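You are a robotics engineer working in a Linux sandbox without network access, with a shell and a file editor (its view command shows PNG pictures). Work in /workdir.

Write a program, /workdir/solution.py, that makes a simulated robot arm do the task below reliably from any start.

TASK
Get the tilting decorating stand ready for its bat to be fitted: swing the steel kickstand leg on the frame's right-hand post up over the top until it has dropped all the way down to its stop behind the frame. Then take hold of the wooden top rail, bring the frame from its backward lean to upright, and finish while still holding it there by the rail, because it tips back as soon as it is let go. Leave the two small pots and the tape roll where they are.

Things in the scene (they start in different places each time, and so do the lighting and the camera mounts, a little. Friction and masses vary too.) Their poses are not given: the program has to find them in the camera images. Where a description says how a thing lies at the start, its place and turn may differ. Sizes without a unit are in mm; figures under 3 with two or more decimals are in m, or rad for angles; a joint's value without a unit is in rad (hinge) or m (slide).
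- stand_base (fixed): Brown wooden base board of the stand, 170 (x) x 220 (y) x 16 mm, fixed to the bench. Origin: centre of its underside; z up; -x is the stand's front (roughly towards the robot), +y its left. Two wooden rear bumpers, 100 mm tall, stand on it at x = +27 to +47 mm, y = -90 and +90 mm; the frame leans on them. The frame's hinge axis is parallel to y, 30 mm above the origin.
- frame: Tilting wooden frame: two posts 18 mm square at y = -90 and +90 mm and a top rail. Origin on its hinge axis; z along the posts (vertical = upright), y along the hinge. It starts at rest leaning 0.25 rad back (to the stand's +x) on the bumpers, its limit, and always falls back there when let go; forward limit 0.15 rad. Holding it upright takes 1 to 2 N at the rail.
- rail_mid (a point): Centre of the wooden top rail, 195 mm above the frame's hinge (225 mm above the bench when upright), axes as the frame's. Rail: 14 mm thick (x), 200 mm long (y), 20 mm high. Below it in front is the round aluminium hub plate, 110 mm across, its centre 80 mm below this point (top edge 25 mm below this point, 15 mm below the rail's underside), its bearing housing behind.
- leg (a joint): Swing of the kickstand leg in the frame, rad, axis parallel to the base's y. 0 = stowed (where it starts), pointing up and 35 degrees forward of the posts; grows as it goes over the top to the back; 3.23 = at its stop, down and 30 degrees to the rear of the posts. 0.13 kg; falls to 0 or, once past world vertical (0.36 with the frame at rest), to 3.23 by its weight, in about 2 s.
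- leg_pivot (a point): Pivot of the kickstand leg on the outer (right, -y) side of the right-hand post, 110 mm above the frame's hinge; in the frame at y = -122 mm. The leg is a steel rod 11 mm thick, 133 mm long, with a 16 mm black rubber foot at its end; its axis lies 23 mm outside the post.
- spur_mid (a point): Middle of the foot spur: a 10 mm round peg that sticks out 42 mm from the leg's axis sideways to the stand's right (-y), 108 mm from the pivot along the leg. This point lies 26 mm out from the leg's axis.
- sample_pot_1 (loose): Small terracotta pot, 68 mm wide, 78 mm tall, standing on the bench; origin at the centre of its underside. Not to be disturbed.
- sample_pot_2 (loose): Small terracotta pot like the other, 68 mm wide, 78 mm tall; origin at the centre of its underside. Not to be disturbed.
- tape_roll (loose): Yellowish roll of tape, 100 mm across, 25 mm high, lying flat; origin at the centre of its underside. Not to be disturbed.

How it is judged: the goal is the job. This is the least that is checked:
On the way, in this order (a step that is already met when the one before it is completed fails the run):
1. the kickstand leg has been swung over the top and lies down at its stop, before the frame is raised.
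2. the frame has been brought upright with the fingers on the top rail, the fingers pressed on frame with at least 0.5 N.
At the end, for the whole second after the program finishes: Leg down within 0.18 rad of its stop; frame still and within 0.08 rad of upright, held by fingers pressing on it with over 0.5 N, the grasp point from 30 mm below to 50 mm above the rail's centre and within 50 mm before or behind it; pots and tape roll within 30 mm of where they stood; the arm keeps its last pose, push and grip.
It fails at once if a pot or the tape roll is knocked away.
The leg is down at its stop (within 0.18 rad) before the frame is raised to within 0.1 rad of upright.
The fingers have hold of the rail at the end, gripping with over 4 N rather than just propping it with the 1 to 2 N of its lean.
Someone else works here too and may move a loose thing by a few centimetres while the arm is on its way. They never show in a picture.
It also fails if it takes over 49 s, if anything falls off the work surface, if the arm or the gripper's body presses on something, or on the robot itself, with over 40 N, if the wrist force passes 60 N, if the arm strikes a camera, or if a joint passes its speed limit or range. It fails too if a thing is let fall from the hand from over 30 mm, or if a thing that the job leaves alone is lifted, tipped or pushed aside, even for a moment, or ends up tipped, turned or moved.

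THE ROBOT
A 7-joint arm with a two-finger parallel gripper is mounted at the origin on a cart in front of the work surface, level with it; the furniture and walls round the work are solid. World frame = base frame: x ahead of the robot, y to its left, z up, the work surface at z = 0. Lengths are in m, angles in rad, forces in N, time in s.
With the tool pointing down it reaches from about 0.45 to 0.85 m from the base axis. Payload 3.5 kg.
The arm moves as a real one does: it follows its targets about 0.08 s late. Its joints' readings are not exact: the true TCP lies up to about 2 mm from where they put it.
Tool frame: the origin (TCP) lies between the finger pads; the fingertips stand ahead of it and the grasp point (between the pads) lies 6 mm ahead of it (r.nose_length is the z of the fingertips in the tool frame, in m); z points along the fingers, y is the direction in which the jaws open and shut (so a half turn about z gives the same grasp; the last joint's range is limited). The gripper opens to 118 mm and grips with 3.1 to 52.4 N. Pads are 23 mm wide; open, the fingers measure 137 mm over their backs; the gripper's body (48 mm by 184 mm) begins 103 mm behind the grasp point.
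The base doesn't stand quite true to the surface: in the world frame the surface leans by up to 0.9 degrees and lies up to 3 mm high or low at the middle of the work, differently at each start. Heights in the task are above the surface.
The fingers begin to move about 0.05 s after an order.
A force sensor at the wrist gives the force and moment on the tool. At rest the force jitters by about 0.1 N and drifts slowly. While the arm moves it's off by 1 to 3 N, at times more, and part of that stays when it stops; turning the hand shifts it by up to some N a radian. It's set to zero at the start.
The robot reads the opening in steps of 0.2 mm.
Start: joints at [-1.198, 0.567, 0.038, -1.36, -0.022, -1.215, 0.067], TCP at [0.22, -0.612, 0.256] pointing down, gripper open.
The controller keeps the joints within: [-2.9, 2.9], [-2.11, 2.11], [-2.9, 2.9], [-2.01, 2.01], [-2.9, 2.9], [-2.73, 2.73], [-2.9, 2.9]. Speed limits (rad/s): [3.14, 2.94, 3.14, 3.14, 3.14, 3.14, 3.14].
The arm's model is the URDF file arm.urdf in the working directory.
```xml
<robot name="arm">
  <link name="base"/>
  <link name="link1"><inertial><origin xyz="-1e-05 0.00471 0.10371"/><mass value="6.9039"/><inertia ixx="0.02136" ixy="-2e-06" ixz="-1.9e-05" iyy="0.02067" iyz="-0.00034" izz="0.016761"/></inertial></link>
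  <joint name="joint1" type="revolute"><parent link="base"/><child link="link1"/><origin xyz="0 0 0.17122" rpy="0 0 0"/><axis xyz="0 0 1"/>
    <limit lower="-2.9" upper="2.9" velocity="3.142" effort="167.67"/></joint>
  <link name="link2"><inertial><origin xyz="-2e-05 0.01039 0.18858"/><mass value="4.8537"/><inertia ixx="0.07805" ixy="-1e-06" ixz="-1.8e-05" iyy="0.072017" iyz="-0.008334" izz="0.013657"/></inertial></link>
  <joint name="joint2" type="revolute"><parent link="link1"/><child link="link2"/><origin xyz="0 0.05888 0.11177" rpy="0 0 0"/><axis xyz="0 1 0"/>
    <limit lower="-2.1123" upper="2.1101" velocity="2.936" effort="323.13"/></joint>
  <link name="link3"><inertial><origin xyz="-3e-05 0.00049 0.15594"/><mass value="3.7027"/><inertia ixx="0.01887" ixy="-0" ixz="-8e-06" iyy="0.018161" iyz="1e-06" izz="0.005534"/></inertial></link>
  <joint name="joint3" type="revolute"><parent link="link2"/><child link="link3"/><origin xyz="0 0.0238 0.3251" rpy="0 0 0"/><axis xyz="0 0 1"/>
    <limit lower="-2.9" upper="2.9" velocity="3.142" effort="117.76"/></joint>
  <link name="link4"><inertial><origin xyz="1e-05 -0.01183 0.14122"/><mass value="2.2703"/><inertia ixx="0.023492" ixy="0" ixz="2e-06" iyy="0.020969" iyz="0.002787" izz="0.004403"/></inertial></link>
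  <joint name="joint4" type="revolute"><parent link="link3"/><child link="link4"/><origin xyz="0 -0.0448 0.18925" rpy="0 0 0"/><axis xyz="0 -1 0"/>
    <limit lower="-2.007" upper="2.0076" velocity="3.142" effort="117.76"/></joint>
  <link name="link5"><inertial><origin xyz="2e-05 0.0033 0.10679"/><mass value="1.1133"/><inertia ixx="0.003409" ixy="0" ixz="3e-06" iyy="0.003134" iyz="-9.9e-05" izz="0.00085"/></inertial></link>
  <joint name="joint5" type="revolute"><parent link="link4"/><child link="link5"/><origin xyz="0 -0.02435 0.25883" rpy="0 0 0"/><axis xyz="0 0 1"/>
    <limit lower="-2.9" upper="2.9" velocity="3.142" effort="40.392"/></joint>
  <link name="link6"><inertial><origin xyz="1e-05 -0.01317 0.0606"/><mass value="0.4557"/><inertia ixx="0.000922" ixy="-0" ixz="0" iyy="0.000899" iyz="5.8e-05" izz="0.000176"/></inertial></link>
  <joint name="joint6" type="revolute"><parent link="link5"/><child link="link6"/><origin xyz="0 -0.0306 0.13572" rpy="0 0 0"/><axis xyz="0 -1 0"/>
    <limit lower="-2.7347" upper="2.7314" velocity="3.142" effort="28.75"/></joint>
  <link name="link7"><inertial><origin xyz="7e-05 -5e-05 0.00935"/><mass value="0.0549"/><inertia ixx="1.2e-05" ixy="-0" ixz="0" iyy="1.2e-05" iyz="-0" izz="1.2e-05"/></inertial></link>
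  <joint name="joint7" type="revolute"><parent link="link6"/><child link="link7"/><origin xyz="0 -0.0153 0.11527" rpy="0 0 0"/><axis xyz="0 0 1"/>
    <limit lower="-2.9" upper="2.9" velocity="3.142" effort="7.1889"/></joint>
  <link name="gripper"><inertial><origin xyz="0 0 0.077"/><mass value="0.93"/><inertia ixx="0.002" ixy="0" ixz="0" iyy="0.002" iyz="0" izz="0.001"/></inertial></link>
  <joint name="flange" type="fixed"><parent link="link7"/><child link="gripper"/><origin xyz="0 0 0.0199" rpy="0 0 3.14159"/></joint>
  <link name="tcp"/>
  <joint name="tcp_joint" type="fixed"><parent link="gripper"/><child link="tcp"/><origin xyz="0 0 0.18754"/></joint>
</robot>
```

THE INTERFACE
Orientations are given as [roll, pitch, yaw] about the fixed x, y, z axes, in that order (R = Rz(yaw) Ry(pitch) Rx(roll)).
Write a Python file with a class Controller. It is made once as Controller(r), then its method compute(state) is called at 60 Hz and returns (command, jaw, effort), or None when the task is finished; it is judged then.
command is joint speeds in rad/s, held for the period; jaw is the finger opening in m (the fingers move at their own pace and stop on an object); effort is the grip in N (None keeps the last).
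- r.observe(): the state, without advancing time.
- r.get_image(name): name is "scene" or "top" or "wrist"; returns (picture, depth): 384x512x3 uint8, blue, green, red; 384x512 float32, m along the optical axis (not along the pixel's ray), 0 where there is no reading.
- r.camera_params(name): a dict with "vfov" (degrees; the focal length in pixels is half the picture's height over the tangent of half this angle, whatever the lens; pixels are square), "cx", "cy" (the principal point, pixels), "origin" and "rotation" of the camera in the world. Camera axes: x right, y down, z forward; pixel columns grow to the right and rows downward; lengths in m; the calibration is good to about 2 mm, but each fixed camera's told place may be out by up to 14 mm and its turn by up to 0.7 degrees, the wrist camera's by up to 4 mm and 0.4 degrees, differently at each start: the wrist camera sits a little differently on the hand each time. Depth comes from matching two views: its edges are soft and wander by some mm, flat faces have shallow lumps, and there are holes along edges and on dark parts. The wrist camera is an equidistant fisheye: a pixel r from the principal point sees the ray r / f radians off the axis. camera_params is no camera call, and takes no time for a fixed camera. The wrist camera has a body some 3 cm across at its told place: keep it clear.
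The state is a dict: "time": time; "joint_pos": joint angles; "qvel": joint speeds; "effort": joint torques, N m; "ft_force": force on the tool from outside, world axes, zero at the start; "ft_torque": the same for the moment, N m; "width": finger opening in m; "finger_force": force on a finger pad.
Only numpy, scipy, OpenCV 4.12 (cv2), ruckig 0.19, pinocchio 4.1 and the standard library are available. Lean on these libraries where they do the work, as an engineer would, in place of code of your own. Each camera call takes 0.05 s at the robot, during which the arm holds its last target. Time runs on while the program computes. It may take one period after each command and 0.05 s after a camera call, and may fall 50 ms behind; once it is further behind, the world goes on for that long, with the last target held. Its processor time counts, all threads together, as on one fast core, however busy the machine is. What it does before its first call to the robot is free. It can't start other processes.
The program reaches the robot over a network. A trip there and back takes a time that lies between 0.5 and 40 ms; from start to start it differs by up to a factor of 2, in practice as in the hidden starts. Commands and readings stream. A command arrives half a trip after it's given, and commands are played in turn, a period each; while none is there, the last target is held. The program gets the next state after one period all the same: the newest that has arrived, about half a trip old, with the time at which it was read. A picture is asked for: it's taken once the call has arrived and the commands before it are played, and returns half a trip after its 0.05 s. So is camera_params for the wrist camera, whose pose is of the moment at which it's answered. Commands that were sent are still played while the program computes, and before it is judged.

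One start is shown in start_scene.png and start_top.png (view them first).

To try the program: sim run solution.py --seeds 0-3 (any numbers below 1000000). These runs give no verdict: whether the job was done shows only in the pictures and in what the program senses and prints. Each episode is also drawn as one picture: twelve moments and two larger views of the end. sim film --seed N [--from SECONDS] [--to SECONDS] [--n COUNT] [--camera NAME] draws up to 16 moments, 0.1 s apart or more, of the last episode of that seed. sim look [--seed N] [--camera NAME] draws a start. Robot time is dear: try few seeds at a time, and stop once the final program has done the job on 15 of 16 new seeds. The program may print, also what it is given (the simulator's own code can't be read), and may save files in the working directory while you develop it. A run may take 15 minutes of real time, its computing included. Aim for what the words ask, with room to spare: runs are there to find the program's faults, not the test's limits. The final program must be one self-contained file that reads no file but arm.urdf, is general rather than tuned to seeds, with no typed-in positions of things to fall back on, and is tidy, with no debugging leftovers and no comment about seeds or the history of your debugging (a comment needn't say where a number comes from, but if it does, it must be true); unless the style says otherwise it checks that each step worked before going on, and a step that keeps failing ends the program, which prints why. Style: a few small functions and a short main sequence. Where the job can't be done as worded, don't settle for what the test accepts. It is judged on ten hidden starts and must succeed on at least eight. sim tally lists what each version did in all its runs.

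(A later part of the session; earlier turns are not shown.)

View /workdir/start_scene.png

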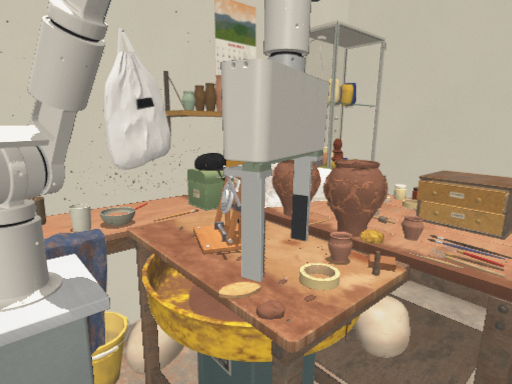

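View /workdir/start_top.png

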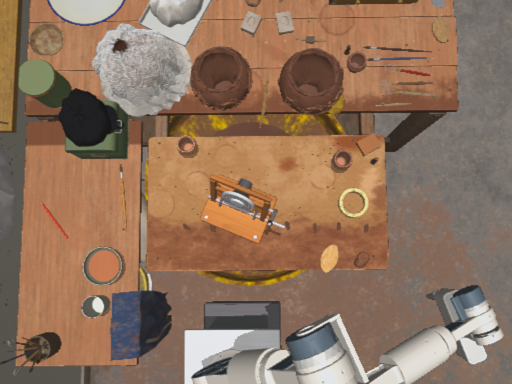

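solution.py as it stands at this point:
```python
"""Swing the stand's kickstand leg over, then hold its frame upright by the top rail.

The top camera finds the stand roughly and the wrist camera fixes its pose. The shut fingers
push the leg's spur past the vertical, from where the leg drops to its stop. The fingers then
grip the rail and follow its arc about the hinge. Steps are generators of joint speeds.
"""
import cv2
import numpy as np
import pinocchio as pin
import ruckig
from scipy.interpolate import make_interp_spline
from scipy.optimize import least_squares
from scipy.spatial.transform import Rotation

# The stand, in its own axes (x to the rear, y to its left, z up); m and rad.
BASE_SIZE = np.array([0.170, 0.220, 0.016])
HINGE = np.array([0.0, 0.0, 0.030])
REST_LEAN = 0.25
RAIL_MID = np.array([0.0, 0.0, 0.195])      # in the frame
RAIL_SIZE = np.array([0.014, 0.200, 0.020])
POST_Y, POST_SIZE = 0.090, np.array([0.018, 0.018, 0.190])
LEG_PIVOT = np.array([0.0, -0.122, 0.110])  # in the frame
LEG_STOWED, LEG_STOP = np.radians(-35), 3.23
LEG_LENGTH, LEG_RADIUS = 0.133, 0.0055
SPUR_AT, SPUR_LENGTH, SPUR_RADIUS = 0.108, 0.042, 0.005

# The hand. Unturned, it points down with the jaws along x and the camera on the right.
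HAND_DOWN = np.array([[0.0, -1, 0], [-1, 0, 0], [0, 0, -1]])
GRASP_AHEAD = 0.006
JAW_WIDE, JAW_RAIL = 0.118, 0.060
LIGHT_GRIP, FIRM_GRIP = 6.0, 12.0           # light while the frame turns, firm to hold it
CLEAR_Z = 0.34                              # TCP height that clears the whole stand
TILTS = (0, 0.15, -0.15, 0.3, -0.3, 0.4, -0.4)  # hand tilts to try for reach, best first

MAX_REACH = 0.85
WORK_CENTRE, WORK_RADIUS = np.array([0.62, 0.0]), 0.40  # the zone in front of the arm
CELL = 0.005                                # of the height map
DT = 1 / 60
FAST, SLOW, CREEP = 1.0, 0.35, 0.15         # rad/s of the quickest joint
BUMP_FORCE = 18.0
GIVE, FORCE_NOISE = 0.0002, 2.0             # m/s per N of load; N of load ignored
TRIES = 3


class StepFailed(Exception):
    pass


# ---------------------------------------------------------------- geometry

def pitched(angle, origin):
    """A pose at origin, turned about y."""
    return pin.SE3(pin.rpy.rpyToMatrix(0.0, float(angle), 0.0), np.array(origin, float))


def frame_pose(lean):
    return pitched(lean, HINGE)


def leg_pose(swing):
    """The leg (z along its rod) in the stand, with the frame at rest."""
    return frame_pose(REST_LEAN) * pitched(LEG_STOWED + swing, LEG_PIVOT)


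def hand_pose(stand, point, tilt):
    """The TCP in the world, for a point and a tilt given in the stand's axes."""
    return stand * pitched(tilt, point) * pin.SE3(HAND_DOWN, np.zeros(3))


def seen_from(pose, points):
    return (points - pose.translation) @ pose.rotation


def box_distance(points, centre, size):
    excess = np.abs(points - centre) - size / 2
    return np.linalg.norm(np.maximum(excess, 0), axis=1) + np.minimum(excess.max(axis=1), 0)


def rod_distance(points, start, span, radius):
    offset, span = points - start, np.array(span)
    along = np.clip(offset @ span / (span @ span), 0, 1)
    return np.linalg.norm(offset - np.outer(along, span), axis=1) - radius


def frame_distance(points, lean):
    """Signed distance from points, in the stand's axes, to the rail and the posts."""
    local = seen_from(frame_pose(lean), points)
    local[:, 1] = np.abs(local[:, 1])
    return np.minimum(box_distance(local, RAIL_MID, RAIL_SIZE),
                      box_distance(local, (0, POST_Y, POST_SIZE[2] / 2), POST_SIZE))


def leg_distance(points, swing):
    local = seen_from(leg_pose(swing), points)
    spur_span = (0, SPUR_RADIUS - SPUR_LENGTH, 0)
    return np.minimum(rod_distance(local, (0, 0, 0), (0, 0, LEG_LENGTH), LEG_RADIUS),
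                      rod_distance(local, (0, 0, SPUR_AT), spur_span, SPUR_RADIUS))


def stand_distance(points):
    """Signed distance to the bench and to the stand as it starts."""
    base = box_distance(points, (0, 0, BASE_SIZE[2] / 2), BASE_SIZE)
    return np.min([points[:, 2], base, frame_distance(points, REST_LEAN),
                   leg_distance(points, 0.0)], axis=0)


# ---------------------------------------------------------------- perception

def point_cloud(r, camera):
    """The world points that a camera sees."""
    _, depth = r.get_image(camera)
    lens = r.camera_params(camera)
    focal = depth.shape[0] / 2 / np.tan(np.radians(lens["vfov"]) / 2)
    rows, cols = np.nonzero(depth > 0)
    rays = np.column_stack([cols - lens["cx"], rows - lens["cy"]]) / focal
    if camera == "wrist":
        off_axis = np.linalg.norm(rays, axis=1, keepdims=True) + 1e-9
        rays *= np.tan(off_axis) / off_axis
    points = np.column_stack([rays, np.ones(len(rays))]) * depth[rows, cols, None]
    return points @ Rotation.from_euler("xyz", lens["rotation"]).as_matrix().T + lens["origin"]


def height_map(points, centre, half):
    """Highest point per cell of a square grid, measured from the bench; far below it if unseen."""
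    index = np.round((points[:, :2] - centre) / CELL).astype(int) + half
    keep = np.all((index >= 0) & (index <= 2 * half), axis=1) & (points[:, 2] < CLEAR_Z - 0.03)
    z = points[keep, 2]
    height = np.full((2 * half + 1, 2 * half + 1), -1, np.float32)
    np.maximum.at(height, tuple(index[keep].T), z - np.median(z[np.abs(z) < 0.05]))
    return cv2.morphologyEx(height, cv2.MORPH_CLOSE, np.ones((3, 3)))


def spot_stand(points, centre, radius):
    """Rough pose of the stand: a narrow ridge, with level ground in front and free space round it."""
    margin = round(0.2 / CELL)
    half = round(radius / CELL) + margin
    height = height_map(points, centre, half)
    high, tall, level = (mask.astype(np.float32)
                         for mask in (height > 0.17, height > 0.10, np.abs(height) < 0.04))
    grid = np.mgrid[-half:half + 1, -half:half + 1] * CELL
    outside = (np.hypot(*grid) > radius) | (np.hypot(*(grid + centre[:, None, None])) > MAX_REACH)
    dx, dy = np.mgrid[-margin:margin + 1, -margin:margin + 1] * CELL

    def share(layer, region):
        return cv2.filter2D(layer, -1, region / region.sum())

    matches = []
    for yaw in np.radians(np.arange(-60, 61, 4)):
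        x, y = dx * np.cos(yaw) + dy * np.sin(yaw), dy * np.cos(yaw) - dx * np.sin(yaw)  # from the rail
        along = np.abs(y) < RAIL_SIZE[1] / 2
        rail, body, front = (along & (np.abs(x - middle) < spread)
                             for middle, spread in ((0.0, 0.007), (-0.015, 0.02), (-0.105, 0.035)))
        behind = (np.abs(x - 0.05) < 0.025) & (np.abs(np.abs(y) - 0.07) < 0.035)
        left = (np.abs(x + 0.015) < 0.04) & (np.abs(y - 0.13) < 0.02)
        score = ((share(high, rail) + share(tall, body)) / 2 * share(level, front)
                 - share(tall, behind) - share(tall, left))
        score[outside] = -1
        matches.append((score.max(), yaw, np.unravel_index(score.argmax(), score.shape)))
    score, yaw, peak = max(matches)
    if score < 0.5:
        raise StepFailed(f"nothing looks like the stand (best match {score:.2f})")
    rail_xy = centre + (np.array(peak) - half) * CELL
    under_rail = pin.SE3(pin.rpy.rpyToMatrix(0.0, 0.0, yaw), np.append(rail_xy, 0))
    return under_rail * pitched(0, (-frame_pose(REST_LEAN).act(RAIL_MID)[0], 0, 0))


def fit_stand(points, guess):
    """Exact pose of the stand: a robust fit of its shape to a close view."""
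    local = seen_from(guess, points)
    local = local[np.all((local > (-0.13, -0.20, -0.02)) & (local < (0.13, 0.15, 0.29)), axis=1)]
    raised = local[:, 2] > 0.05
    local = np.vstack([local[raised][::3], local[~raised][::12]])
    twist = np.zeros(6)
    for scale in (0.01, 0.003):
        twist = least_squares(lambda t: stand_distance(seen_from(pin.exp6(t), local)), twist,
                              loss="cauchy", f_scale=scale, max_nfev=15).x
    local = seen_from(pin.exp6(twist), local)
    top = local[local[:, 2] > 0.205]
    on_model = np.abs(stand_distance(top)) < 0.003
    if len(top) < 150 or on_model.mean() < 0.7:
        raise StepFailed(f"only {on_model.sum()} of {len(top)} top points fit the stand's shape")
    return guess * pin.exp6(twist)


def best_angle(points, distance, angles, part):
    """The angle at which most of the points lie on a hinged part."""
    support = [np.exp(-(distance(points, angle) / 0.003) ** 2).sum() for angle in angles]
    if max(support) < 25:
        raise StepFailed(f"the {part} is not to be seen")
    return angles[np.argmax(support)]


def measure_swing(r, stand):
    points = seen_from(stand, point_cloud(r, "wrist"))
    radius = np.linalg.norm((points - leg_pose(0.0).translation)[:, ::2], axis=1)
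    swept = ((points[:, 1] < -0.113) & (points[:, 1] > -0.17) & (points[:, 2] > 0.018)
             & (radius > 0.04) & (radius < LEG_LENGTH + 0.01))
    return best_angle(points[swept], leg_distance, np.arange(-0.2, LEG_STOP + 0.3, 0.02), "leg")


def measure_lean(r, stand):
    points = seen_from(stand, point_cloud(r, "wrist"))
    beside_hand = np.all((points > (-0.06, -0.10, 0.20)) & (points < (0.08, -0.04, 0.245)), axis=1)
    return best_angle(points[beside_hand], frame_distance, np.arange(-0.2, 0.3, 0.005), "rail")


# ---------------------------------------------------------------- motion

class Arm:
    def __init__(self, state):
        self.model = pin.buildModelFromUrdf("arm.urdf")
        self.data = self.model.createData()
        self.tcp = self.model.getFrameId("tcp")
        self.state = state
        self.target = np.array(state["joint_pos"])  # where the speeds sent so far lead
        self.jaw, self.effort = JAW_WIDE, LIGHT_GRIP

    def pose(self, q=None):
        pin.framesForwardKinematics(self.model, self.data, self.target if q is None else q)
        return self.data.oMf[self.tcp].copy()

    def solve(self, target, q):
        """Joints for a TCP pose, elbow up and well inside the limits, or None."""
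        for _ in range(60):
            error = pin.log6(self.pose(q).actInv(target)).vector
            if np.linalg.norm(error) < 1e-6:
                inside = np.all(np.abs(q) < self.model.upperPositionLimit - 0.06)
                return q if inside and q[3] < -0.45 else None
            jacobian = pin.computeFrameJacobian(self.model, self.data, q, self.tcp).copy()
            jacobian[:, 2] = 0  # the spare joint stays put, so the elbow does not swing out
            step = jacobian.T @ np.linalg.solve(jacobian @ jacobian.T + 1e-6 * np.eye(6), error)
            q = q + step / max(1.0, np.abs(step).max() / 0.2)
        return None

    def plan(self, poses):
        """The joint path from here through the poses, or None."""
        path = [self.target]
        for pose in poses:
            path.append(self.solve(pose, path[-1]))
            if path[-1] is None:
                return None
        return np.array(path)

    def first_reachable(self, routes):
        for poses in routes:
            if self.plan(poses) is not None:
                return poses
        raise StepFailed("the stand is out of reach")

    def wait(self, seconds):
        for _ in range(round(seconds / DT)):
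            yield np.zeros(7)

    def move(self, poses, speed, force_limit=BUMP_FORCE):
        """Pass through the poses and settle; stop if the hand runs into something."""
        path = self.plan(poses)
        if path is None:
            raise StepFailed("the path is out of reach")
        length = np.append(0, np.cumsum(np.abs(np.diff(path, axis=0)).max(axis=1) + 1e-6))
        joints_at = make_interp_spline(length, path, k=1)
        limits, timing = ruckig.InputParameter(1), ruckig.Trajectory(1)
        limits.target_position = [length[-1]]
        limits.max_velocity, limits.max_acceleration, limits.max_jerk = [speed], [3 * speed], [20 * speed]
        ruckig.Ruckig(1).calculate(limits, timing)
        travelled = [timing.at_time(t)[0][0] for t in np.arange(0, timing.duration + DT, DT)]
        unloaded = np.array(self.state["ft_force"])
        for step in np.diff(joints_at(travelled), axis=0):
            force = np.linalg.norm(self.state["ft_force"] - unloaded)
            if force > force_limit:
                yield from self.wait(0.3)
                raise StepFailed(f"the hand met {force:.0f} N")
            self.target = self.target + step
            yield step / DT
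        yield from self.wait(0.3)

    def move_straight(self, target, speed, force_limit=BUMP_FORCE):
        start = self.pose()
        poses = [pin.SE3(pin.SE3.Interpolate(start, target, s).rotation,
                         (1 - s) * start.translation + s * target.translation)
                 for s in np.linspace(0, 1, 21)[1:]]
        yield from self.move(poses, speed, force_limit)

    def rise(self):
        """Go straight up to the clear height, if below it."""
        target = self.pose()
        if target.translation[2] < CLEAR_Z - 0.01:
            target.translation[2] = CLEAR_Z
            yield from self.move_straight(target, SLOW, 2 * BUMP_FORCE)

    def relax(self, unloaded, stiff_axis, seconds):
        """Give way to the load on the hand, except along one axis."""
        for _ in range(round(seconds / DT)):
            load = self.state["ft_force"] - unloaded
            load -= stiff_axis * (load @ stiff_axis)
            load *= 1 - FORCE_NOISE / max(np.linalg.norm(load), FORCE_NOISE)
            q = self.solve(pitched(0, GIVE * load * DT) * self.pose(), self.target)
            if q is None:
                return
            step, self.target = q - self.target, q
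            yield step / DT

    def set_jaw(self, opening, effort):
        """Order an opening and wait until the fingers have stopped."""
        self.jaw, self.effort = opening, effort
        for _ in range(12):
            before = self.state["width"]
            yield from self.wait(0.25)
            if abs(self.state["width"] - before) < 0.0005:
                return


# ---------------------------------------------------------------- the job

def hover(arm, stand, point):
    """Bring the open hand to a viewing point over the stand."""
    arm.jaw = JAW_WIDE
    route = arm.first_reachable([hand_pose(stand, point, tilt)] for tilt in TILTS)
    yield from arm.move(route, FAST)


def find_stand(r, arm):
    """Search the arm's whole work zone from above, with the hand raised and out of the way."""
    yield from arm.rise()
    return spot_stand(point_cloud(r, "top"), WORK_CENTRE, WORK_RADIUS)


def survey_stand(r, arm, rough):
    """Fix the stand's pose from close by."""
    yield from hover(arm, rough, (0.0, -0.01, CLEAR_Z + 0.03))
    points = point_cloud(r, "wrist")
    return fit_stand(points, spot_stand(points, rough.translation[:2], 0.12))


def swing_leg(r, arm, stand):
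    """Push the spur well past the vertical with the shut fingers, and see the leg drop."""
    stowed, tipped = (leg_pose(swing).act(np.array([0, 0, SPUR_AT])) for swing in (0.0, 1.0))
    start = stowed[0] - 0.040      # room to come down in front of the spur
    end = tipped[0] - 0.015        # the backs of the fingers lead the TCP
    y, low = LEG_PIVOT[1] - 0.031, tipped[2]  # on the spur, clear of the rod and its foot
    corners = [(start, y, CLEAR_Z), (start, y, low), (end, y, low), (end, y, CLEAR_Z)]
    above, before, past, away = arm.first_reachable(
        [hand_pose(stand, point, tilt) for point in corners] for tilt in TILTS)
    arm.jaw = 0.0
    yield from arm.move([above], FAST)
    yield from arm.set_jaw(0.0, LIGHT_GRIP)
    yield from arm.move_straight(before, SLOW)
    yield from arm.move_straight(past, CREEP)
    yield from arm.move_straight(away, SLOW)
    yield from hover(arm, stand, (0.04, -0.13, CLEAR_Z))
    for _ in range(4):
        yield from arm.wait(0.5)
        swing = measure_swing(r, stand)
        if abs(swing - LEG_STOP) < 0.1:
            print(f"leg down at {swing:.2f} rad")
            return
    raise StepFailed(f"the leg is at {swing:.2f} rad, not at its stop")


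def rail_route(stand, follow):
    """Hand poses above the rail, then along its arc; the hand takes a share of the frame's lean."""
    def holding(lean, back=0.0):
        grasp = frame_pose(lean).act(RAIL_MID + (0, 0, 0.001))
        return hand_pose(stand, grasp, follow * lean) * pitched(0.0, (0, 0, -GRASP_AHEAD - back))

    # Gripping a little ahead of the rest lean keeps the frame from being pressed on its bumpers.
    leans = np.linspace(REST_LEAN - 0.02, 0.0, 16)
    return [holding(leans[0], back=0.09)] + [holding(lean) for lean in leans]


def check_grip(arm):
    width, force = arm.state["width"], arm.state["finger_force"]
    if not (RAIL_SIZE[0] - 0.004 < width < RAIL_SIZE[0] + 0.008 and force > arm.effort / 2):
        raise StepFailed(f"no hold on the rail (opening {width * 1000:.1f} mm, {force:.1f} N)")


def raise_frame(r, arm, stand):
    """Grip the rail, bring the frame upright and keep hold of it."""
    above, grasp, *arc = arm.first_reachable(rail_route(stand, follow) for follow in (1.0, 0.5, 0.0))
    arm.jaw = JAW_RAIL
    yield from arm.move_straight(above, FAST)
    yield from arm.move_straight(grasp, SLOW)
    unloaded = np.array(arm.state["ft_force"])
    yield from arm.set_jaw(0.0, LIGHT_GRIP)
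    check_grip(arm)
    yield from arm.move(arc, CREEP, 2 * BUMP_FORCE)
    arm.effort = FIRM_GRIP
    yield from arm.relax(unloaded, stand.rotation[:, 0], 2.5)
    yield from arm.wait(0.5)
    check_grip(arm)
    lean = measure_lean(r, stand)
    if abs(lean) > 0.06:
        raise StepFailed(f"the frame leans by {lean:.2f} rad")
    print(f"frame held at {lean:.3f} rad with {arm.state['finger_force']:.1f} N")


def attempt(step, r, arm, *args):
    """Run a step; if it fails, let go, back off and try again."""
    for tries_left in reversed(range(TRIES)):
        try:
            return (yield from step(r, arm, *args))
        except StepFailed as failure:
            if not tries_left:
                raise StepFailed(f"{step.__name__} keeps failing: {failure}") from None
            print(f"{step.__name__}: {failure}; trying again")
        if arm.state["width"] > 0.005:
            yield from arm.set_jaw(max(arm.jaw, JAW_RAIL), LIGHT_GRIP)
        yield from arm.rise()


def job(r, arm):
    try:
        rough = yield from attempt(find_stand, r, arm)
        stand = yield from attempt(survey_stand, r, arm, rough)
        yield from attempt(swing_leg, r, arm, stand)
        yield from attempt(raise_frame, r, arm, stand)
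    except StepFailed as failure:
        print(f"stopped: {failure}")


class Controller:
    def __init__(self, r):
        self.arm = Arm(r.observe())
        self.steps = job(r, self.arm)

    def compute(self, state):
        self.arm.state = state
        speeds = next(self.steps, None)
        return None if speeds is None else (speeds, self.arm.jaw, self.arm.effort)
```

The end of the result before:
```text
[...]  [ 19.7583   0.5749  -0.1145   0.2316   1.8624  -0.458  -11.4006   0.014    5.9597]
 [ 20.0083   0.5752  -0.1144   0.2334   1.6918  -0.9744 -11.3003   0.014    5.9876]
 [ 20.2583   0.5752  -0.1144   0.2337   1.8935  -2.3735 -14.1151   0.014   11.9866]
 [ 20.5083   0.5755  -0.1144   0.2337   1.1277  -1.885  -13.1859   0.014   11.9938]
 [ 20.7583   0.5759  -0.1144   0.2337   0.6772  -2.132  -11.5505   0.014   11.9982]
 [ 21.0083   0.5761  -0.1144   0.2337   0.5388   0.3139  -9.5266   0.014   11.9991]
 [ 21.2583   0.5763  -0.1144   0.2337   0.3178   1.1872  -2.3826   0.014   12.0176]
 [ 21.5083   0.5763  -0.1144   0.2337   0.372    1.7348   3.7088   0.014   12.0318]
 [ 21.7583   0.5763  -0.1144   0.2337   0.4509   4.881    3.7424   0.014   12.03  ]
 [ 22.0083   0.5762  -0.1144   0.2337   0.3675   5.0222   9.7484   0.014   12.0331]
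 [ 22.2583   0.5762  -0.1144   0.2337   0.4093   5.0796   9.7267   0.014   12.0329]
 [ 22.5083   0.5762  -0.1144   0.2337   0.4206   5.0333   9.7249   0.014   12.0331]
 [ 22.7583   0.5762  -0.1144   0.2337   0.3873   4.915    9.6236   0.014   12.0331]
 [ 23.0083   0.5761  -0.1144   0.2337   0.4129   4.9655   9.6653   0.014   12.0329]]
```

```bash
cd /workdir; python - <<'E'
s=open('solution.py').read()
def rep(a,b):
    global s
    assert s.count(a)==1,a
    s=s.replace(a,b)
a=s.index('    def relax');b=s.index('    def set_jaw');s=s[:a]+s[b:]
rep("GIVE, FORCE_NOISE = 0.0002, 2.0             # m/s per N of load; N of load ignored\n","")
rep('''    unloaded = np.array(arm.state["ft_force"])
    yield from arm.set_jaw''','''    yield from arm.set_jaw''')
rep('''    arm.effort = FIRM_GRIP
    yield from arm.relax(unloaded, stand.rotation[:, 0], 2.5)
    yield from arm.wait(0.5)
''','''    yield from arm.set_jaw(0.0, FIRM_GRIP)
    yield from arm.wait(1.0)
''')
rep("< 1e-6:","< 1e-5:")
open('solution.py','w').write(s)
E
cat solution.py; sim run solution.py --seeds 200-207
```

```text
"""Swing the stand's kickstand leg over, then hold its frame upright by the top rail.

The top camera finds the stand roughly and the wrist camera fixes its pose. The shut fingers
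push the leg's spur past the vertical, from where the leg drops to its stop. The fingers then
grip the rail and follow its arc about the hinge. Steps are generators of joint speeds.
"""
import cv2
import numpy as np
import pinocchio as pin
import ruckig
from scipy.interpolate import make_interp_spline
from scipy.optimize import least_squares
from scipy.spatial.transform import Rotation

# The stand, in its own axes (x to the rear, y to its left, z up); m and rad.
BASE_SIZE = np.array([0.170, 0.220, 0.016])
HINGE = np.array([0.0, 0.0, 0.030])
REST_LEAN = 0.25
RAIL_MID = np.array([0.0, 0.0, 0.195])      # in the frame
RAIL_SIZE = np.array([0.014, 0.200, 0.020])
POST_Y, POST_SIZE = 0.090, np.array([0.018, 0.018, 0.190])
LEG_PIVOT = np.array([0.0, -0.122, 0.110])  # in the frame
LEG_STOWED, LEG_STOP = np.radians(-35), 3.23
LEG_LENGTH, LEG_RADIUS = 0.133, 0.0055
SPUR_AT, SPUR_LENGTH, SPUR_RADIUS = 0.108, 0.042, 0.005

# The hand. Unturned, it points down with the jaws along x and the camera on the right.
HAND_DOWN = np.array([[0.0, -1, 0], [-1, 0, 0], [0, 0, -1]])
GRASP_AHEAD = 0.006
JAW_WIDE, JAW_RAIL = 0.118, 0.060
LIGHT_GRIP, FIRM_GRIP = 6.0, 12.0           # light while the frame turns, firm to hold it
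CLEAR_Z = 0.34                              # TCP height that clears the whole stand
TILTS = (0, 0.15, -0.15, 0.3, -0.3, 0.4, -0.4)  # hand tilts to try for reach, best first

MAX_REACH = 0.85
WORK_CENTRE, WORK_RADIUS = np.array([0.62, 0.0]), 0.40  # the zone in front of the arm
CELL = 0.005                                # of the height map
DT = 1 / 60
FAST, SLOW, CREEP = 1.0, 0.35, 0.15         # rad/s of the quickest joint
BUMP_FORCE = 18.0
TRIES = 3


class StepFailed(Exception):
    pass


# ---------------------------------------------------------------- geometry

def pitched(angle, origin):
    """A pose at origin, turned about y."""
    return pin.SE3(pin.rpy.rpyToMatrix(0.0, float(angle), 0.0), np.array(origin, float))


def frame_pose(lean):
    return pitched(lean, HINGE)


def leg_pose(swing):
    """The leg (z along its rod) in the stand, with the frame at rest."""
    return frame_pose(REST_LEAN) * pitched(LEG_STOWED + swing, LEG_PIVOT)


def hand_pose(stand, point, tilt):
    """The TCP in the world, for a point and a tilt given in the stand's axes."""
    return stand * pitched(tilt, point) * pin.SE3(HAND_DOWN, np.zeros(3))


def seen_from(pose, points):
    return (points - pose.translation) @ pose.rotation


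def box_distance(points, centre, size):
    excess = np.abs(points - centre) - size / 2
    return np.linalg.norm(np.maximum(excess, 0), axis=1) + np.minimum(excess.max(axis=1), 0)


def rod_distance(points, start, span, radius):
    offset, span = points - start, np.array(span)
    along = np.clip(offset @ span / (span @ span), 0, 1)
    return np.linalg.norm(offset - np.outer(along, span), axis=1) - radius


def frame_distance(points, lean):
    """Signed distance from points, in the stand's axes, to the rail and the posts."""
    local = seen_from(frame_pose(lean), points)
    local[:, 1] = np.abs(local[:, 1])
    return np.minimum(box_distance(local, RAIL_MID, RAIL_SIZE),
                      box_distance(local, (0, POST_Y, POST_SIZE[2] / 2), POST_SIZE))


def leg_distance(points, swing):
    local = seen_from(leg_pose(swing), points)
    spur_span = (0, SPUR_RADIUS - SPUR_LENGTH, 0)
    return np.minimum(rod_distance(local, (0, 0, 0), (0, 0, LEG_LENGTH), LEG_RADIUS),
                      rod_distance(local, (0, 0, SPUR_AT), spur_span, SPUR_RADIUS))


def stand_distance(points):
    """Signed distance to the bench and to the stand as it starts."""
    base = box_distance(points, (0, 0, BASE_SIZE[2] / 2), BASE_SIZE)
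    return np.min([points[:, 2], base, frame_distance(points, REST_LEAN),
                   leg_distance(points, 0.0)], axis=0)


# ---------------------------------------------------------------- perception

def point_cloud(r, camera):
    """The world points that a camera sees."""
    _, depth = r.get_image(camera)
    lens = r.camera_params(camera)
    focal = depth.shape[0] / 2 / np.tan(np.radians(lens["vfov"]) / 2)
    rows, cols = np.nonzero(depth > 0)
    rays = np.column_stack([cols - lens["cx"], rows - lens["cy"]]) / focal
    if camera == "wrist":
        off_axis = np.linalg.norm(rays, axis=1, keepdims=True) + 1e-9
        rays *= np.tan(off_axis) / off_axis
    points = np.column_stack([rays, np.ones(len(rays))]) * depth[rows, cols, None]
    return points @ Rotation.from_euler("xyz", lens["rotation"]).as_matrix().T + lens["origin"]


def height_map(points, centre, half):
    """Highest point per cell of a square grid, measured from the bench; far below it if unseen."""
    index = np.round((points[:, :2] - centre) / CELL).astype(int) + half
    keep = np.all((index >= 0) & (index <= 2 * half), axis=1) & (points[:, 2] < CLEAR_Z - 0.03)
    z = points[keep, 2]
    height = np.full((2 * half + 1, 2 * half + 1), -1, np.float32)
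    np.maximum.at(height, tuple(index[keep].T), z - np.median(z[np.abs(z) < 0.05]))
    return cv2.morphologyEx(height, cv2.MORPH_CLOSE, np.ones((3, 3)))


def spot_stand(points, centre, radius):
    """Rough pose of the stand: a narrow ridge, with level ground in front and free space round it."""
    margin = round(0.2 / CELL)
    half = round(radius / CELL) + margin
    height = height_map(points, centre, half)
    high, tall, level = (mask.astype(np.float32)
                         for mask in (height > 0.17, height > 0.10, np.abs(height) < 0.04))
    grid = np.mgrid[-half:half + 1, -half:half + 1] * CELL
    outside = (np.hypot(*grid) > radius) | (np.hypot(*(grid + centre[:, None, None])) > MAX_REACH)
    dx, dy = np.mgrid[-margin:margin + 1, -margin:margin + 1] * CELL

    def share(layer, region):
        return cv2.filter2D(layer, -1, region / region.sum())

    matches = []
    for yaw in np.radians(np.arange(-60, 61, 4)):
        x, y = dx * np.cos(yaw) + dy * np.sin(yaw), dy * np.cos(yaw) - dx * np.sin(yaw)  # from the rail
        along = np.abs(y) < RAIL_SIZE[1] / 2
        rail, body, front = (along & (np.abs(x - middle) < spread)
                             for middle, spread in ((0.0, 0.007), (-0.015, 0.02), (-0.105, 0.035)))
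        behind = (np.abs(x - 0.05) < 0.025) & (np.abs(np.abs(y) - 0.07) < 0.035)
        left = (np.abs(x + 0.015) < 0.04) & (np.abs(y - 0.13) < 0.02)
        score = ((share(high, rail) + share(tall, body)) / 2 * share(level, front)
                 - share(tall, behind) - share(tall, left))
        score[outside] = -1
        matches.append((score.max(), yaw, np.unravel_index(score.argmax(), score.shape)))
    score, yaw, peak = max(matches)
    if score < 0.5:
        raise StepFailed(f"nothing looks like the stand (best match {score:.2f})")
    rail_xy = centre + (np.array(peak) - half) * CELL
    under_rail = pin.SE3(pin.rpy.rpyToMatrix(0.0, 0.0, yaw), np.append(rail_xy, 0))
    return under_rail * pitched(0, (-frame_pose(REST_LEAN).act(RAIL_MID)[0], 0, 0))


def fit_stand(points, guess):
    """Exact pose of the stand: a robust fit of its shape to a close view."""
    local = seen_from(guess, points)
    local = local[np.all((local > (-0.13, -0.20, -0.02)) & (local < (0.13, 0.15, 0.29)), axis=1)]
    raised = local[:, 2] > 0.05
    local = np.vstack([local[raised][::3], local[~raised][::12]])
    twist = np.zeros(6)
    for scale in (0.01, 0.003):
        twist = least_squares(lambda t: stand_distance(seen_from(pin.exp6(t), local)), twist,
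                              loss="cauchy", f_scale=scale, max_nfev=15).x
    local = seen_from(pin.exp6(twist), local)
    top = local[local[:, 2] > 0.205]
    on_model = np.abs(stand_distance(top)) < 0.003
    if len(top) < 150 or on_model.mean() < 0.7:
        raise StepFailed(f"only {on_model.sum()} of {len(top)} top points fit the stand's shape")
    return guess * pin.exp6(twist)


def best_angle(points, distance, angles, part):
    """The angle at which most of the points lie on a hinged part."""
    support = [np.exp(-(distance(points, angle) / 0.003) ** 2).sum() for angle in angles]
    if max(support) < 25:
        raise StepFailed(f"the {part} is not to be seen")
    return angles[np.argmax(support)]


def measure_swing(r, stand):
    points = seen_from(stand, point_cloud(r, "wrist"))
    radius = np.linalg.norm((points - leg_pose(0.0).translation)[:, ::2], axis=1)
    swept = ((points[:, 1] < -0.113) & (points[:, 1] > -0.17) & (points[:, 2] > 0.018)
             & (radius > 0.04) & (radius < LEG_LENGTH + 0.01))
    return best_angle(points[swept], leg_distance, np.arange(-0.2, LEG_STOP + 0.3, 0.02), "leg")


def measure_lean(r, stand):
    points = seen_from(stand, point_cloud(r, "wrist"))
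    beside_hand = np.all((points > (-0.06, -0.10, 0.20)) & (points < (0.08, -0.04, 0.245)), axis=1)
    return best_angle(points[beside_hand], frame_distance, np.arange(-0.2, 0.3, 0.005), "rail")


# ---------------------------------------------------------------- motion

class Arm:
    def __init__(self, state):
        self.model = pin.buildModelFromUrdf("arm.urdf")
        self.data = self.model.createData()
        self.tcp = self.model.getFrameId("tcp")
        self.state = state
        self.target = np.array(state["joint_pos"])  # where the speeds sent so far lead
        self.jaw, self.effort = JAW_WIDE, LIGHT_GRIP

    def pose(self, q=None):
        pin.framesForwardKinematics(self.model, self.data, self.target if q is None else q)
        return self.data.oMf[self.tcp].copy()

    def solve(self, target, q):
        """Joints for a TCP pose, elbow up and well inside the limits, or None."""
        for _ in range(60):
            error = pin.log6(self.pose(q).actInv(target)).vector
            if np.linalg.norm(error) < 1e-5:
                inside = np.all(np.abs(q) < self.model.upperPositionLimit - 0.06)
                return q if inside and q[3] < -0.45 else None
            jacobian = pin.computeFrameJacobian(self.model, self.data, q, self.tcp).copy()
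            jacobian[:, 2] = 0  # the spare joint stays put, so the elbow does not swing out
            step = jacobian.T @ np.linalg.solve(jacobian @ jacobian.T + 1e-6 * np.eye(6), error)
            q = q + step / max(1.0, np.abs(step).max() / 0.2)
        return None

    def plan(self, poses):
        """The joint path from here through the poses, or None."""
        path = [self.target]
        for pose in poses:
            path.append(self.solve(pose, path[-1]))
            if path[-1] is None:
                return None
        return np.array(path)

    def first_reachable(self, routes):
        for poses in routes:
            if self.plan(poses) is not None:
                return poses
        raise StepFailed("the stand is out of reach")

    def wait(self, seconds):
        for _ in range(round(seconds / DT)):
            yield np.zeros(7)

    def move(self, poses, speed, force_limit=BUMP_FORCE):
        """Pass through the poses and settle; stop if the hand runs into something."""
        path = self.plan(poses)
        if path is None:
            raise StepFailed("the path is out of reach")
        length = np.append(0, np.cumsum(np.abs(np.diff(path, axis=0)).max(axis=1) + 1e-6))
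        joints_at = make_interp_spline(length, path, k=1)
        limits, timing = ruckig.InputParameter(1), ruckig.Trajectory(1)
        limits.target_position = [length[-1]]
        limits.max_velocity, limits.max_acceleration, limits.max_jerk = [speed], [3 * speed], [20 * speed]
        ruckig.Ruckig(1).calculate(limits, timing)
        travelled = [timing.at_time(t)[0][0] for t in np.arange(0, timing.duration + DT, DT)]
        unloaded = np.array(self.state["ft_force"])
        for step in np.diff(joints_at(travelled), axis=0):
            force = np.linalg.norm(self.state["ft_force"] - unloaded)
            if force > force_limit:
                yield from self.wait(0.3)
                raise StepFailed(f"the hand met {force:.0f} N")
            self.target = self.target + step
            yield step / DT
        yield from self.wait(0.3)

    def move_straight(self, target, speed, force_limit=BUMP_FORCE):
        start = self.pose()
        poses = [pin.SE3(pin.SE3.Interpolate(start, target, s).rotation,
                         (1 - s) * start.translation + s * target.translation)
                 for s in np.linspace(0, 1, 21)[1:]]
        yield from self.move(poses, speed, force_limit)

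    def rise(self):
        """Go straight up to the clear height, if below it."""
        target = self.pose()
        if target.translation[2] < CLEAR_Z - 0.01:
            target.translation[2] = CLEAR_Z
            yield from self.move_straight(target, SLOW, 2 * BUMP_FORCE)

    def set_jaw(self, opening, effort):
        """Order an opening and wait until the fingers have stopped."""
        self.jaw, self.effort = opening, effort
        for _ in range(12):
            before = self.state["width"]
            yield from self.wait(0.25)
            if abs(self.state["width"] - before) < 0.0005:
                return


# ---------------------------------------------------------------- the job

def hover(arm, stand, point):
    """Bring the open hand to a viewing point over the stand."""
    arm.jaw = JAW_WIDE
    route = arm.first_reachable([hand_pose(stand, point, tilt)] for tilt in TILTS)
    yield from arm.move(route, FAST)


def find_stand(r, arm):
    """Search the arm's whole work zone from above, with the hand raised and out of the way."""
    yield from arm.rise()
    return spot_stand(point_cloud(r, "top"), WORK_CENTRE, WORK_RADIUS)


def survey_stand(r, arm, rough):
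    """Fix the stand's pose from close by."""
    yield from hover(arm, rough, (0.0, -0.01, CLEAR_Z + 0.03))
    points = point_cloud(r, "wrist")
    return fit_stand(points, spot_stand(points, rough.translation[:2], 0.12))


def swing_leg(r, arm, stand):
    """Push the spur well past the vertical with the shut fingers, and see the leg drop."""
    stowed, tipped = (leg_pose(swing).act(np.array([0, 0, SPUR_AT])) for swing in (0.0, 1.0))
    start = stowed[0] - 0.040      # room to come down in front of the spur
    end = tipped[0] - 0.015        # the backs of the fingers lead the TCP
    y, low = LEG_PIVOT[1] - 0.031, tipped[2]  # on the spur, clear of the rod and its foot
    corners = [(start, y, CLEAR_Z), (start, y, low), (end, y, low), (end, y, CLEAR_Z)]
    above, before, past, away = arm.first_reachable(
        [hand_pose(stand, point, tilt) for point in corners] for tilt in TILTS)
    arm.jaw = 0.0
    yield from arm.move([above], FAST)
    yield from arm.set_jaw(0.0, LIGHT_GRIP)
    yield from arm.move_straight(before, SLOW)
    yield from arm.move_straight(past, CREEP)
    yield from arm.move_straight(away, SLOW)
    yield from hover(arm, stand, (0.04, -0.13, CLEAR_Z))
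    for _ in range(4):
        yield from arm.wait(0.5)
        swing = measure_swing(r, stand)
        if abs(swing - LEG_STOP) < 0.1:
            print(f"leg down at {swing:.2f} rad")
            return
    raise StepFailed(f"the leg is at {swing:.2f} rad, not at its stop")


def rail_route(stand, follow):
    """Hand poses above the rail, then along its arc; the hand takes a share of the frame's lean."""
    def holding(lean, back=0.0):
        grasp = frame_pose(lean).act(RAIL_MID + (0, 0, 0.001))
        return hand_pose(stand, grasp, follow * lean) * pitched(0.0, (0, 0, -GRASP_AHEAD - back))

    # Gripping a little ahead of the rest lean keeps the frame from being pressed on its bumpers.
    leans = np.linspace(REST_LEAN - 0.02, 0.0, 16)
    return [holding(leans[0], back=0.09)] + [holding(lean) for lean in leans]


def check_grip(arm):
    width, force = arm.state["width"], arm.state["finger_force"]
    if not (RAIL_SIZE[0] - 0.004 < width < RAIL_SIZE[0] + 0.008 and force > arm.effort / 2):
        raise StepFailed(f"no hold on the rail (opening {width * 1000:.1f} mm, {force:.1f} N)")


def raise_frame(r, arm, stand):
    """Grip the rail, bring the frame upright and keep hold of it."""
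    above, grasp, *arc = arm.first_reachable(rail_route(stand, follow) for follow in (1.0, 0.5, 0.0))
    arm.jaw = JAW_RAIL
    yield from arm.move_straight(above, FAST)
    yield from arm.move_straight(grasp, SLOW)
    yield from arm.set_jaw(0.0, LIGHT_GRIP)
    check_grip(arm)
    yield from arm.move(arc, CREEP, 2 * BUMP_FORCE)
    yield from arm.set_jaw(0.0, FIRM_GRIP)
    yield from arm.wait(1.0)
    check_grip(arm)
    lean = measure_lean(r, stand)
    if abs(lean) > 0.06:
        raise StepFailed(f"the frame leans by {lean:.2f} rad")
    print(f"frame held at {lean:.3f} rad with {arm.state['finger_force']:.1f} N")


def attempt(step, r, arm, *args):
    """Run a step; if it fails, let go, back off and try again."""
    for tries_left in reversed(range(TRIES)):
        try:
            return (yield from step(r, arm, *args))
        except StepFailed as failure:
            if not tries_left:
                raise StepFailed(f"{step.__name__} keeps failing: {failure}") from None
            print(f"{step.__name__}: {failure}; trying again")
        if arm.state["width"] > 0.005:
            yield from arm.set_jaw(max(arm.jaw, JAW_RAIL), LIGHT_GRIP)
        yield from arm.rise()


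def job(r, arm):
    try:
        rough = yield from attempt(find_stand, r, arm)
        stand = yield from attempt(survey_stand, r, arm, rough)
        yield from attempt(swing_leg, r, arm, stand)
        yield from attempt(raise_frame, r, arm, stand)
    except StepFailed as failure:
        print(f"stopped: {failure}")


class Controller:
    def __init__(self, r):
        self.arm = Arm(r.observe())
        self.steps = job(r, self.arm)

    def compute(self, state):
        self.arm.state = state
        speeds = next(self.steps, None)
        return None if speeds is None else (speeds, self.arm.jaw, self.arm.effort)
seed 200: ran (23.0 s, 0.86 s of it while the program computed)
  peaks (forces smoothed over 0.04 s; joint_speed as a share of its limit): {'wrist_N': 12.4, 'joint_speed': 0.32}
  printed:
    leg down at 3.24 rad
    frame held at 0.005 rad with 12.0 N
seed 201: ran (23.04 s, 0.87 s of it while the program computed)
  peaks (forces smoothed over 0.04 s; joint_speed as a share of its limit): {'wrist_N': 12.05, 'joint_speed': 0.32}
  printed:
    leg down at 3.22 rad
    frame held at 0.005 rad with 12.0 N
seed 202: ran (22.3 s, 0.9 s of it while the program computed)
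  peaks (forces smoothed over 0.04 s; joint_speed as a share of its limit): {'wrist_N': 12.28, 'joint_speed': 0.32}
  printed:
    leg down at 3.22 rad
    frame held at 0.010 rad with 12.0 N
seed 203: ran (23.19 s, 0.85 s of it while the program computed)
  peaks (forces smoothed over 0.04 s; joint_speed as a share of its limit): {'wrist_N': 12.79, 'joint_speed': 0.32}
  printed:
    leg down at 3.22 rad
    frame held at 0.000 rad with 12.0 N
seed 204: ran (23.07 s, 0.9 s of it while the program computed)
  peaks (forces smoothed over 0.04 s; joint_speed as a share of its limit): {'wrist_N': 11.36, 'joint_speed': 0.32}
  printed:
    leg down at 3.22 rad
    frame held at 0.010 rad with 12.0 N
seed 205: ran (23.27 s, 0.83 s of it while the program computed)
  peaks (forces smoothed over 0.04 s; joint_speed as a share of its limit): {'wrist_N': 24.55, 'joint_speed': 0.32}
  printed:
    leg down at 3.22 rad
    frame held at 0.010 rad with 12.0 N
seed 206: ran (23.17 s, 0.85 s of it while the program computed)
  peaks (forces smoothed over 0.04 s; joint_speed as a share of its limit): {'wrist_N': 11.96, 'joint_speed': 0.32}
  printed:
    leg down at 3.22 rad
    frame held at 0.005 rad with 12.0 N
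seed 207: ran (22.68 s, 0.87 s of it while the program computed)
  peaks (forces smoothed over 0.04 s; joint_speed as a share of its limit): {'wrist_N': 11.83, 'joint_speed': 0.32}
  printed:
    leg down at 3.22 rad
    frame held at 0.015 rad with 12.0 N
seed 200 drawn, picture: /workdir/pics/film_45_200.png
seed 201 drawn, picture: /workdir/pics/film_45_201.png
seed 202 drawn, picture: /workdir/pics/film_45_202.png
seed 203 drawn, picture: /workdir/pics/film_45_203.png
seed 204 drawn, picture: /workdir/pics/film_45_204.png
seed 205 drawn, picture: /workdir/pics/film_45_205.png
seed 206 drawn, picture: /workdir/pics/film_45_206.png
seed 207 drawn, picture: /workdir/pics/film_45_207.png
8 run
```

```bash
cd /workdir; sim run solution.py --seeds 208-215; sim tally; python -c "
import cv2,numpy as np,glob
I=[cv2.imread(glob.glob(f'pics/film_*_{s}.png')[0])[675:] for s in range(200,216)]
I=[cv2.resize(np.hstack([i[50:380,130:470],i[100:430,720:1060]]),None,fx=.72,fy=.72,interpolation=cv2.INTER_AREA) for i in I]
cv2.imwrite('m.png',np.vstack([np.hstack(I[k:k+4]) for k in range(0,16,4)]))"
```

View /workdir/m.png

```text
seed 208: ran (23.23 s, 0.88 s of it while the program computed)
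  peaks (forces smoothed over 0.04 s; joint_speed as a share of its limit): {'wrist_N': 11.78, 'joint_speed': 0.32}
  printed:
    leg down at 3.22 rad
    frame held at -0.010 rad with 12.0 N
seed 209: ran (23.23 s, 0.86 s of it while the program computed)
  peaks (forces smoothed over 0.04 s; joint_speed as a share of its limit): {'wrist_N': 12.19, 'joint_speed': 0.32}
  printed:
    leg down at 3.24 rad
    frame held at 0.005 rad with 12.0 N
seed 210: ran (22.78 s, 0.85 s of it while the program computed)
  peaks (forces smoothed over 0.04 s; joint_speed as a share of its limit): {'wrist_N': 11.88, 'joint_speed': 0.32}
  printed:
    leg down at 3.24 rad
    frame held at -0.010 rad with 12.0 N
seed 211: ran (22.52 s, 0.92 s of it while the program computed)
  peaks (forces smoothed over 0.04 s; joint_speed as a share of its limit): {'wrist_N': 26.72, 'joint_speed': 0.32}
  printed:
    leg down at 3.22 rad
    frame held at 0.000 rad with 12.0 N
seed 212: ran (22.43 s, 0.85 s of it while the program computed)
  peaks (forces smoothed over 0.04 s; joint_speed as a share of its limit): {'wrist_N': 13.15, 'joint_speed': 0.32}
  printed:
    leg down at 3.24 rad
    frame held at 0.010 rad with 12.0 N
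seed 213: ran (24.35 s, 0.87 s of it while the program computed)
  peaks (forces smoothed over 0.04 s; joint_speed as a share of its limit): {'wrist_N': 8.82, 'joint_speed': 0.32}
  printed:
    leg down at 3.22 rad
    frame held at -0.005 rad with 12.0 N
seed 214: ran (21.8 s, 0.85 s of it while the program computed)
  peaks (forces smoothed over 0.04 s; joint_speed as a share of its limit): {'wrist_N': 12.69, 'joint_speed': 0.32}
  printed:
    leg down at 3.22 rad
    frame held at -0.005 rad with 11.9 N
seed 215: ran (22.41 s, 0.88 s of it while the program computed)
  peaks (forces smoothed over 0.04 s; joint_speed as a share of its limit): {'wrist_N': 12.01, 'joint_speed': 0.32}
  printed:
    leg down at 3.24 rad
    frame held at 0.000 rad with 12.0 N
seed 208 drawn, picture: /workdir/pics/film_53_208.png
seed 209 drawn, picture: /workdir/pics/film_53_209.png
seed 210 drawn, picture: /workdir/pics/film_53_210.png
seed 211 drawn, picture: /workdir/pics/film_53_211.png
seed 212 drawn, picture: /workdir/pics/film_53_212.png
seed 213 drawn, picture: /workdir/pics/film_53_213.png
seed 214 drawn, picture: /workdir/pics/film_53_214.png
seed 215 drawn, picture: /workdir/pics/film_53_215.png
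8 run
version 1, probe0.py: 4 runs, on seeds 0-3; peak wrist force 0 N, highest fall 0 mm, largest shift of a thing to be left alone 0 mm
version 2, probe1.py: 2 runs, on seeds 2-3; peak wrist force 1 N, highest fall 0 mm, largest shift of a thing to be left alone 0 mm
version 3, dev.py: 2 runs, on seeds 0-1; peak wrist force 17 N, highest fall 0 mm, largest shift of a thing to be left alone 0 mm
version 4, dev.py: 4 runs, on seeds 2-4,106; peak wrist force 22 N, highest fall 0 mm, largest shift of a thing to be left alone 0 mm
version 5, solution.py: 8 runs, on seeds 100-107; peak wrist force 22 N, highest fall 0 mm, largest shift of a thing to be left alone 0 mm
version 6, probe2.py: 15 runs, on seeds 10-23,101; peak wrist force 0 N, highest fall 0 mm, largest shift of a thing to be left alone 0 mm
version 7, dev.py: 2 runs, on seeds 101,106; peak wrist force 14 N, highest fall 0 mm, largest shift of a thing to be left alone 0 mm
version 8, solution.py as it stands: 16 runs, on seeds 200-215; peak wrist force 27 N, highest fall 0 mm, largest shift of a thing to be left alone 0 mm
```

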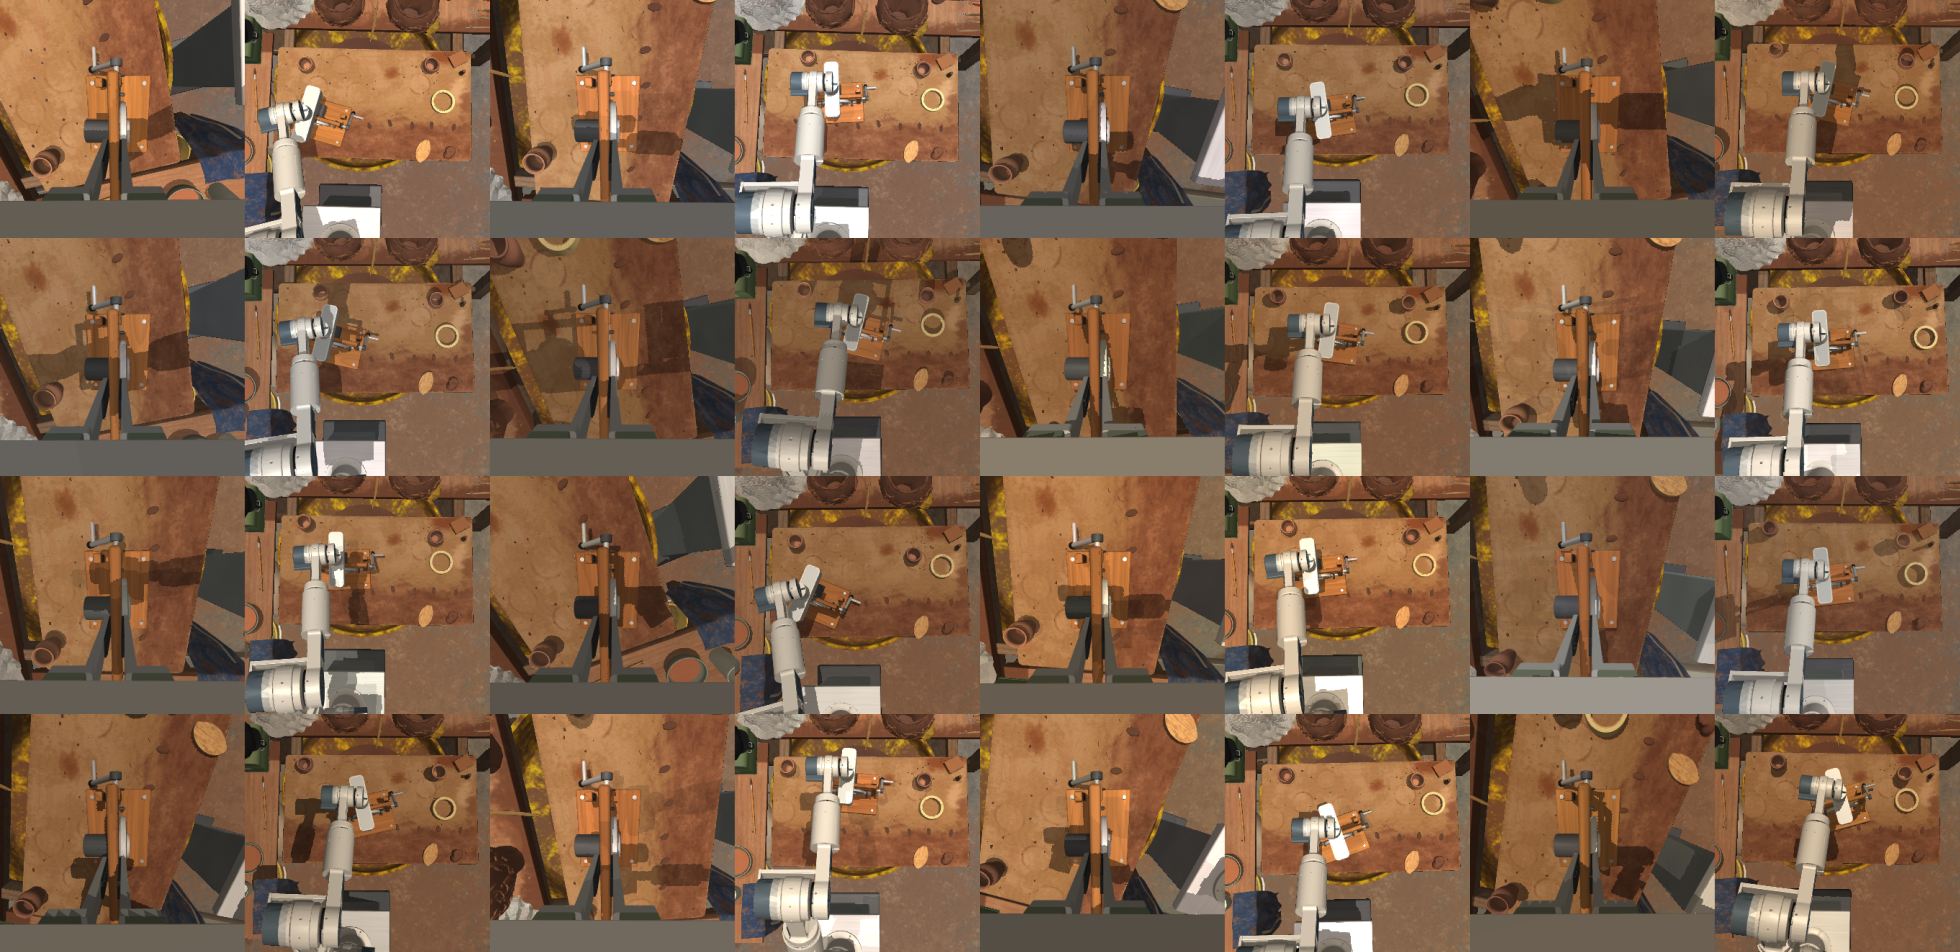

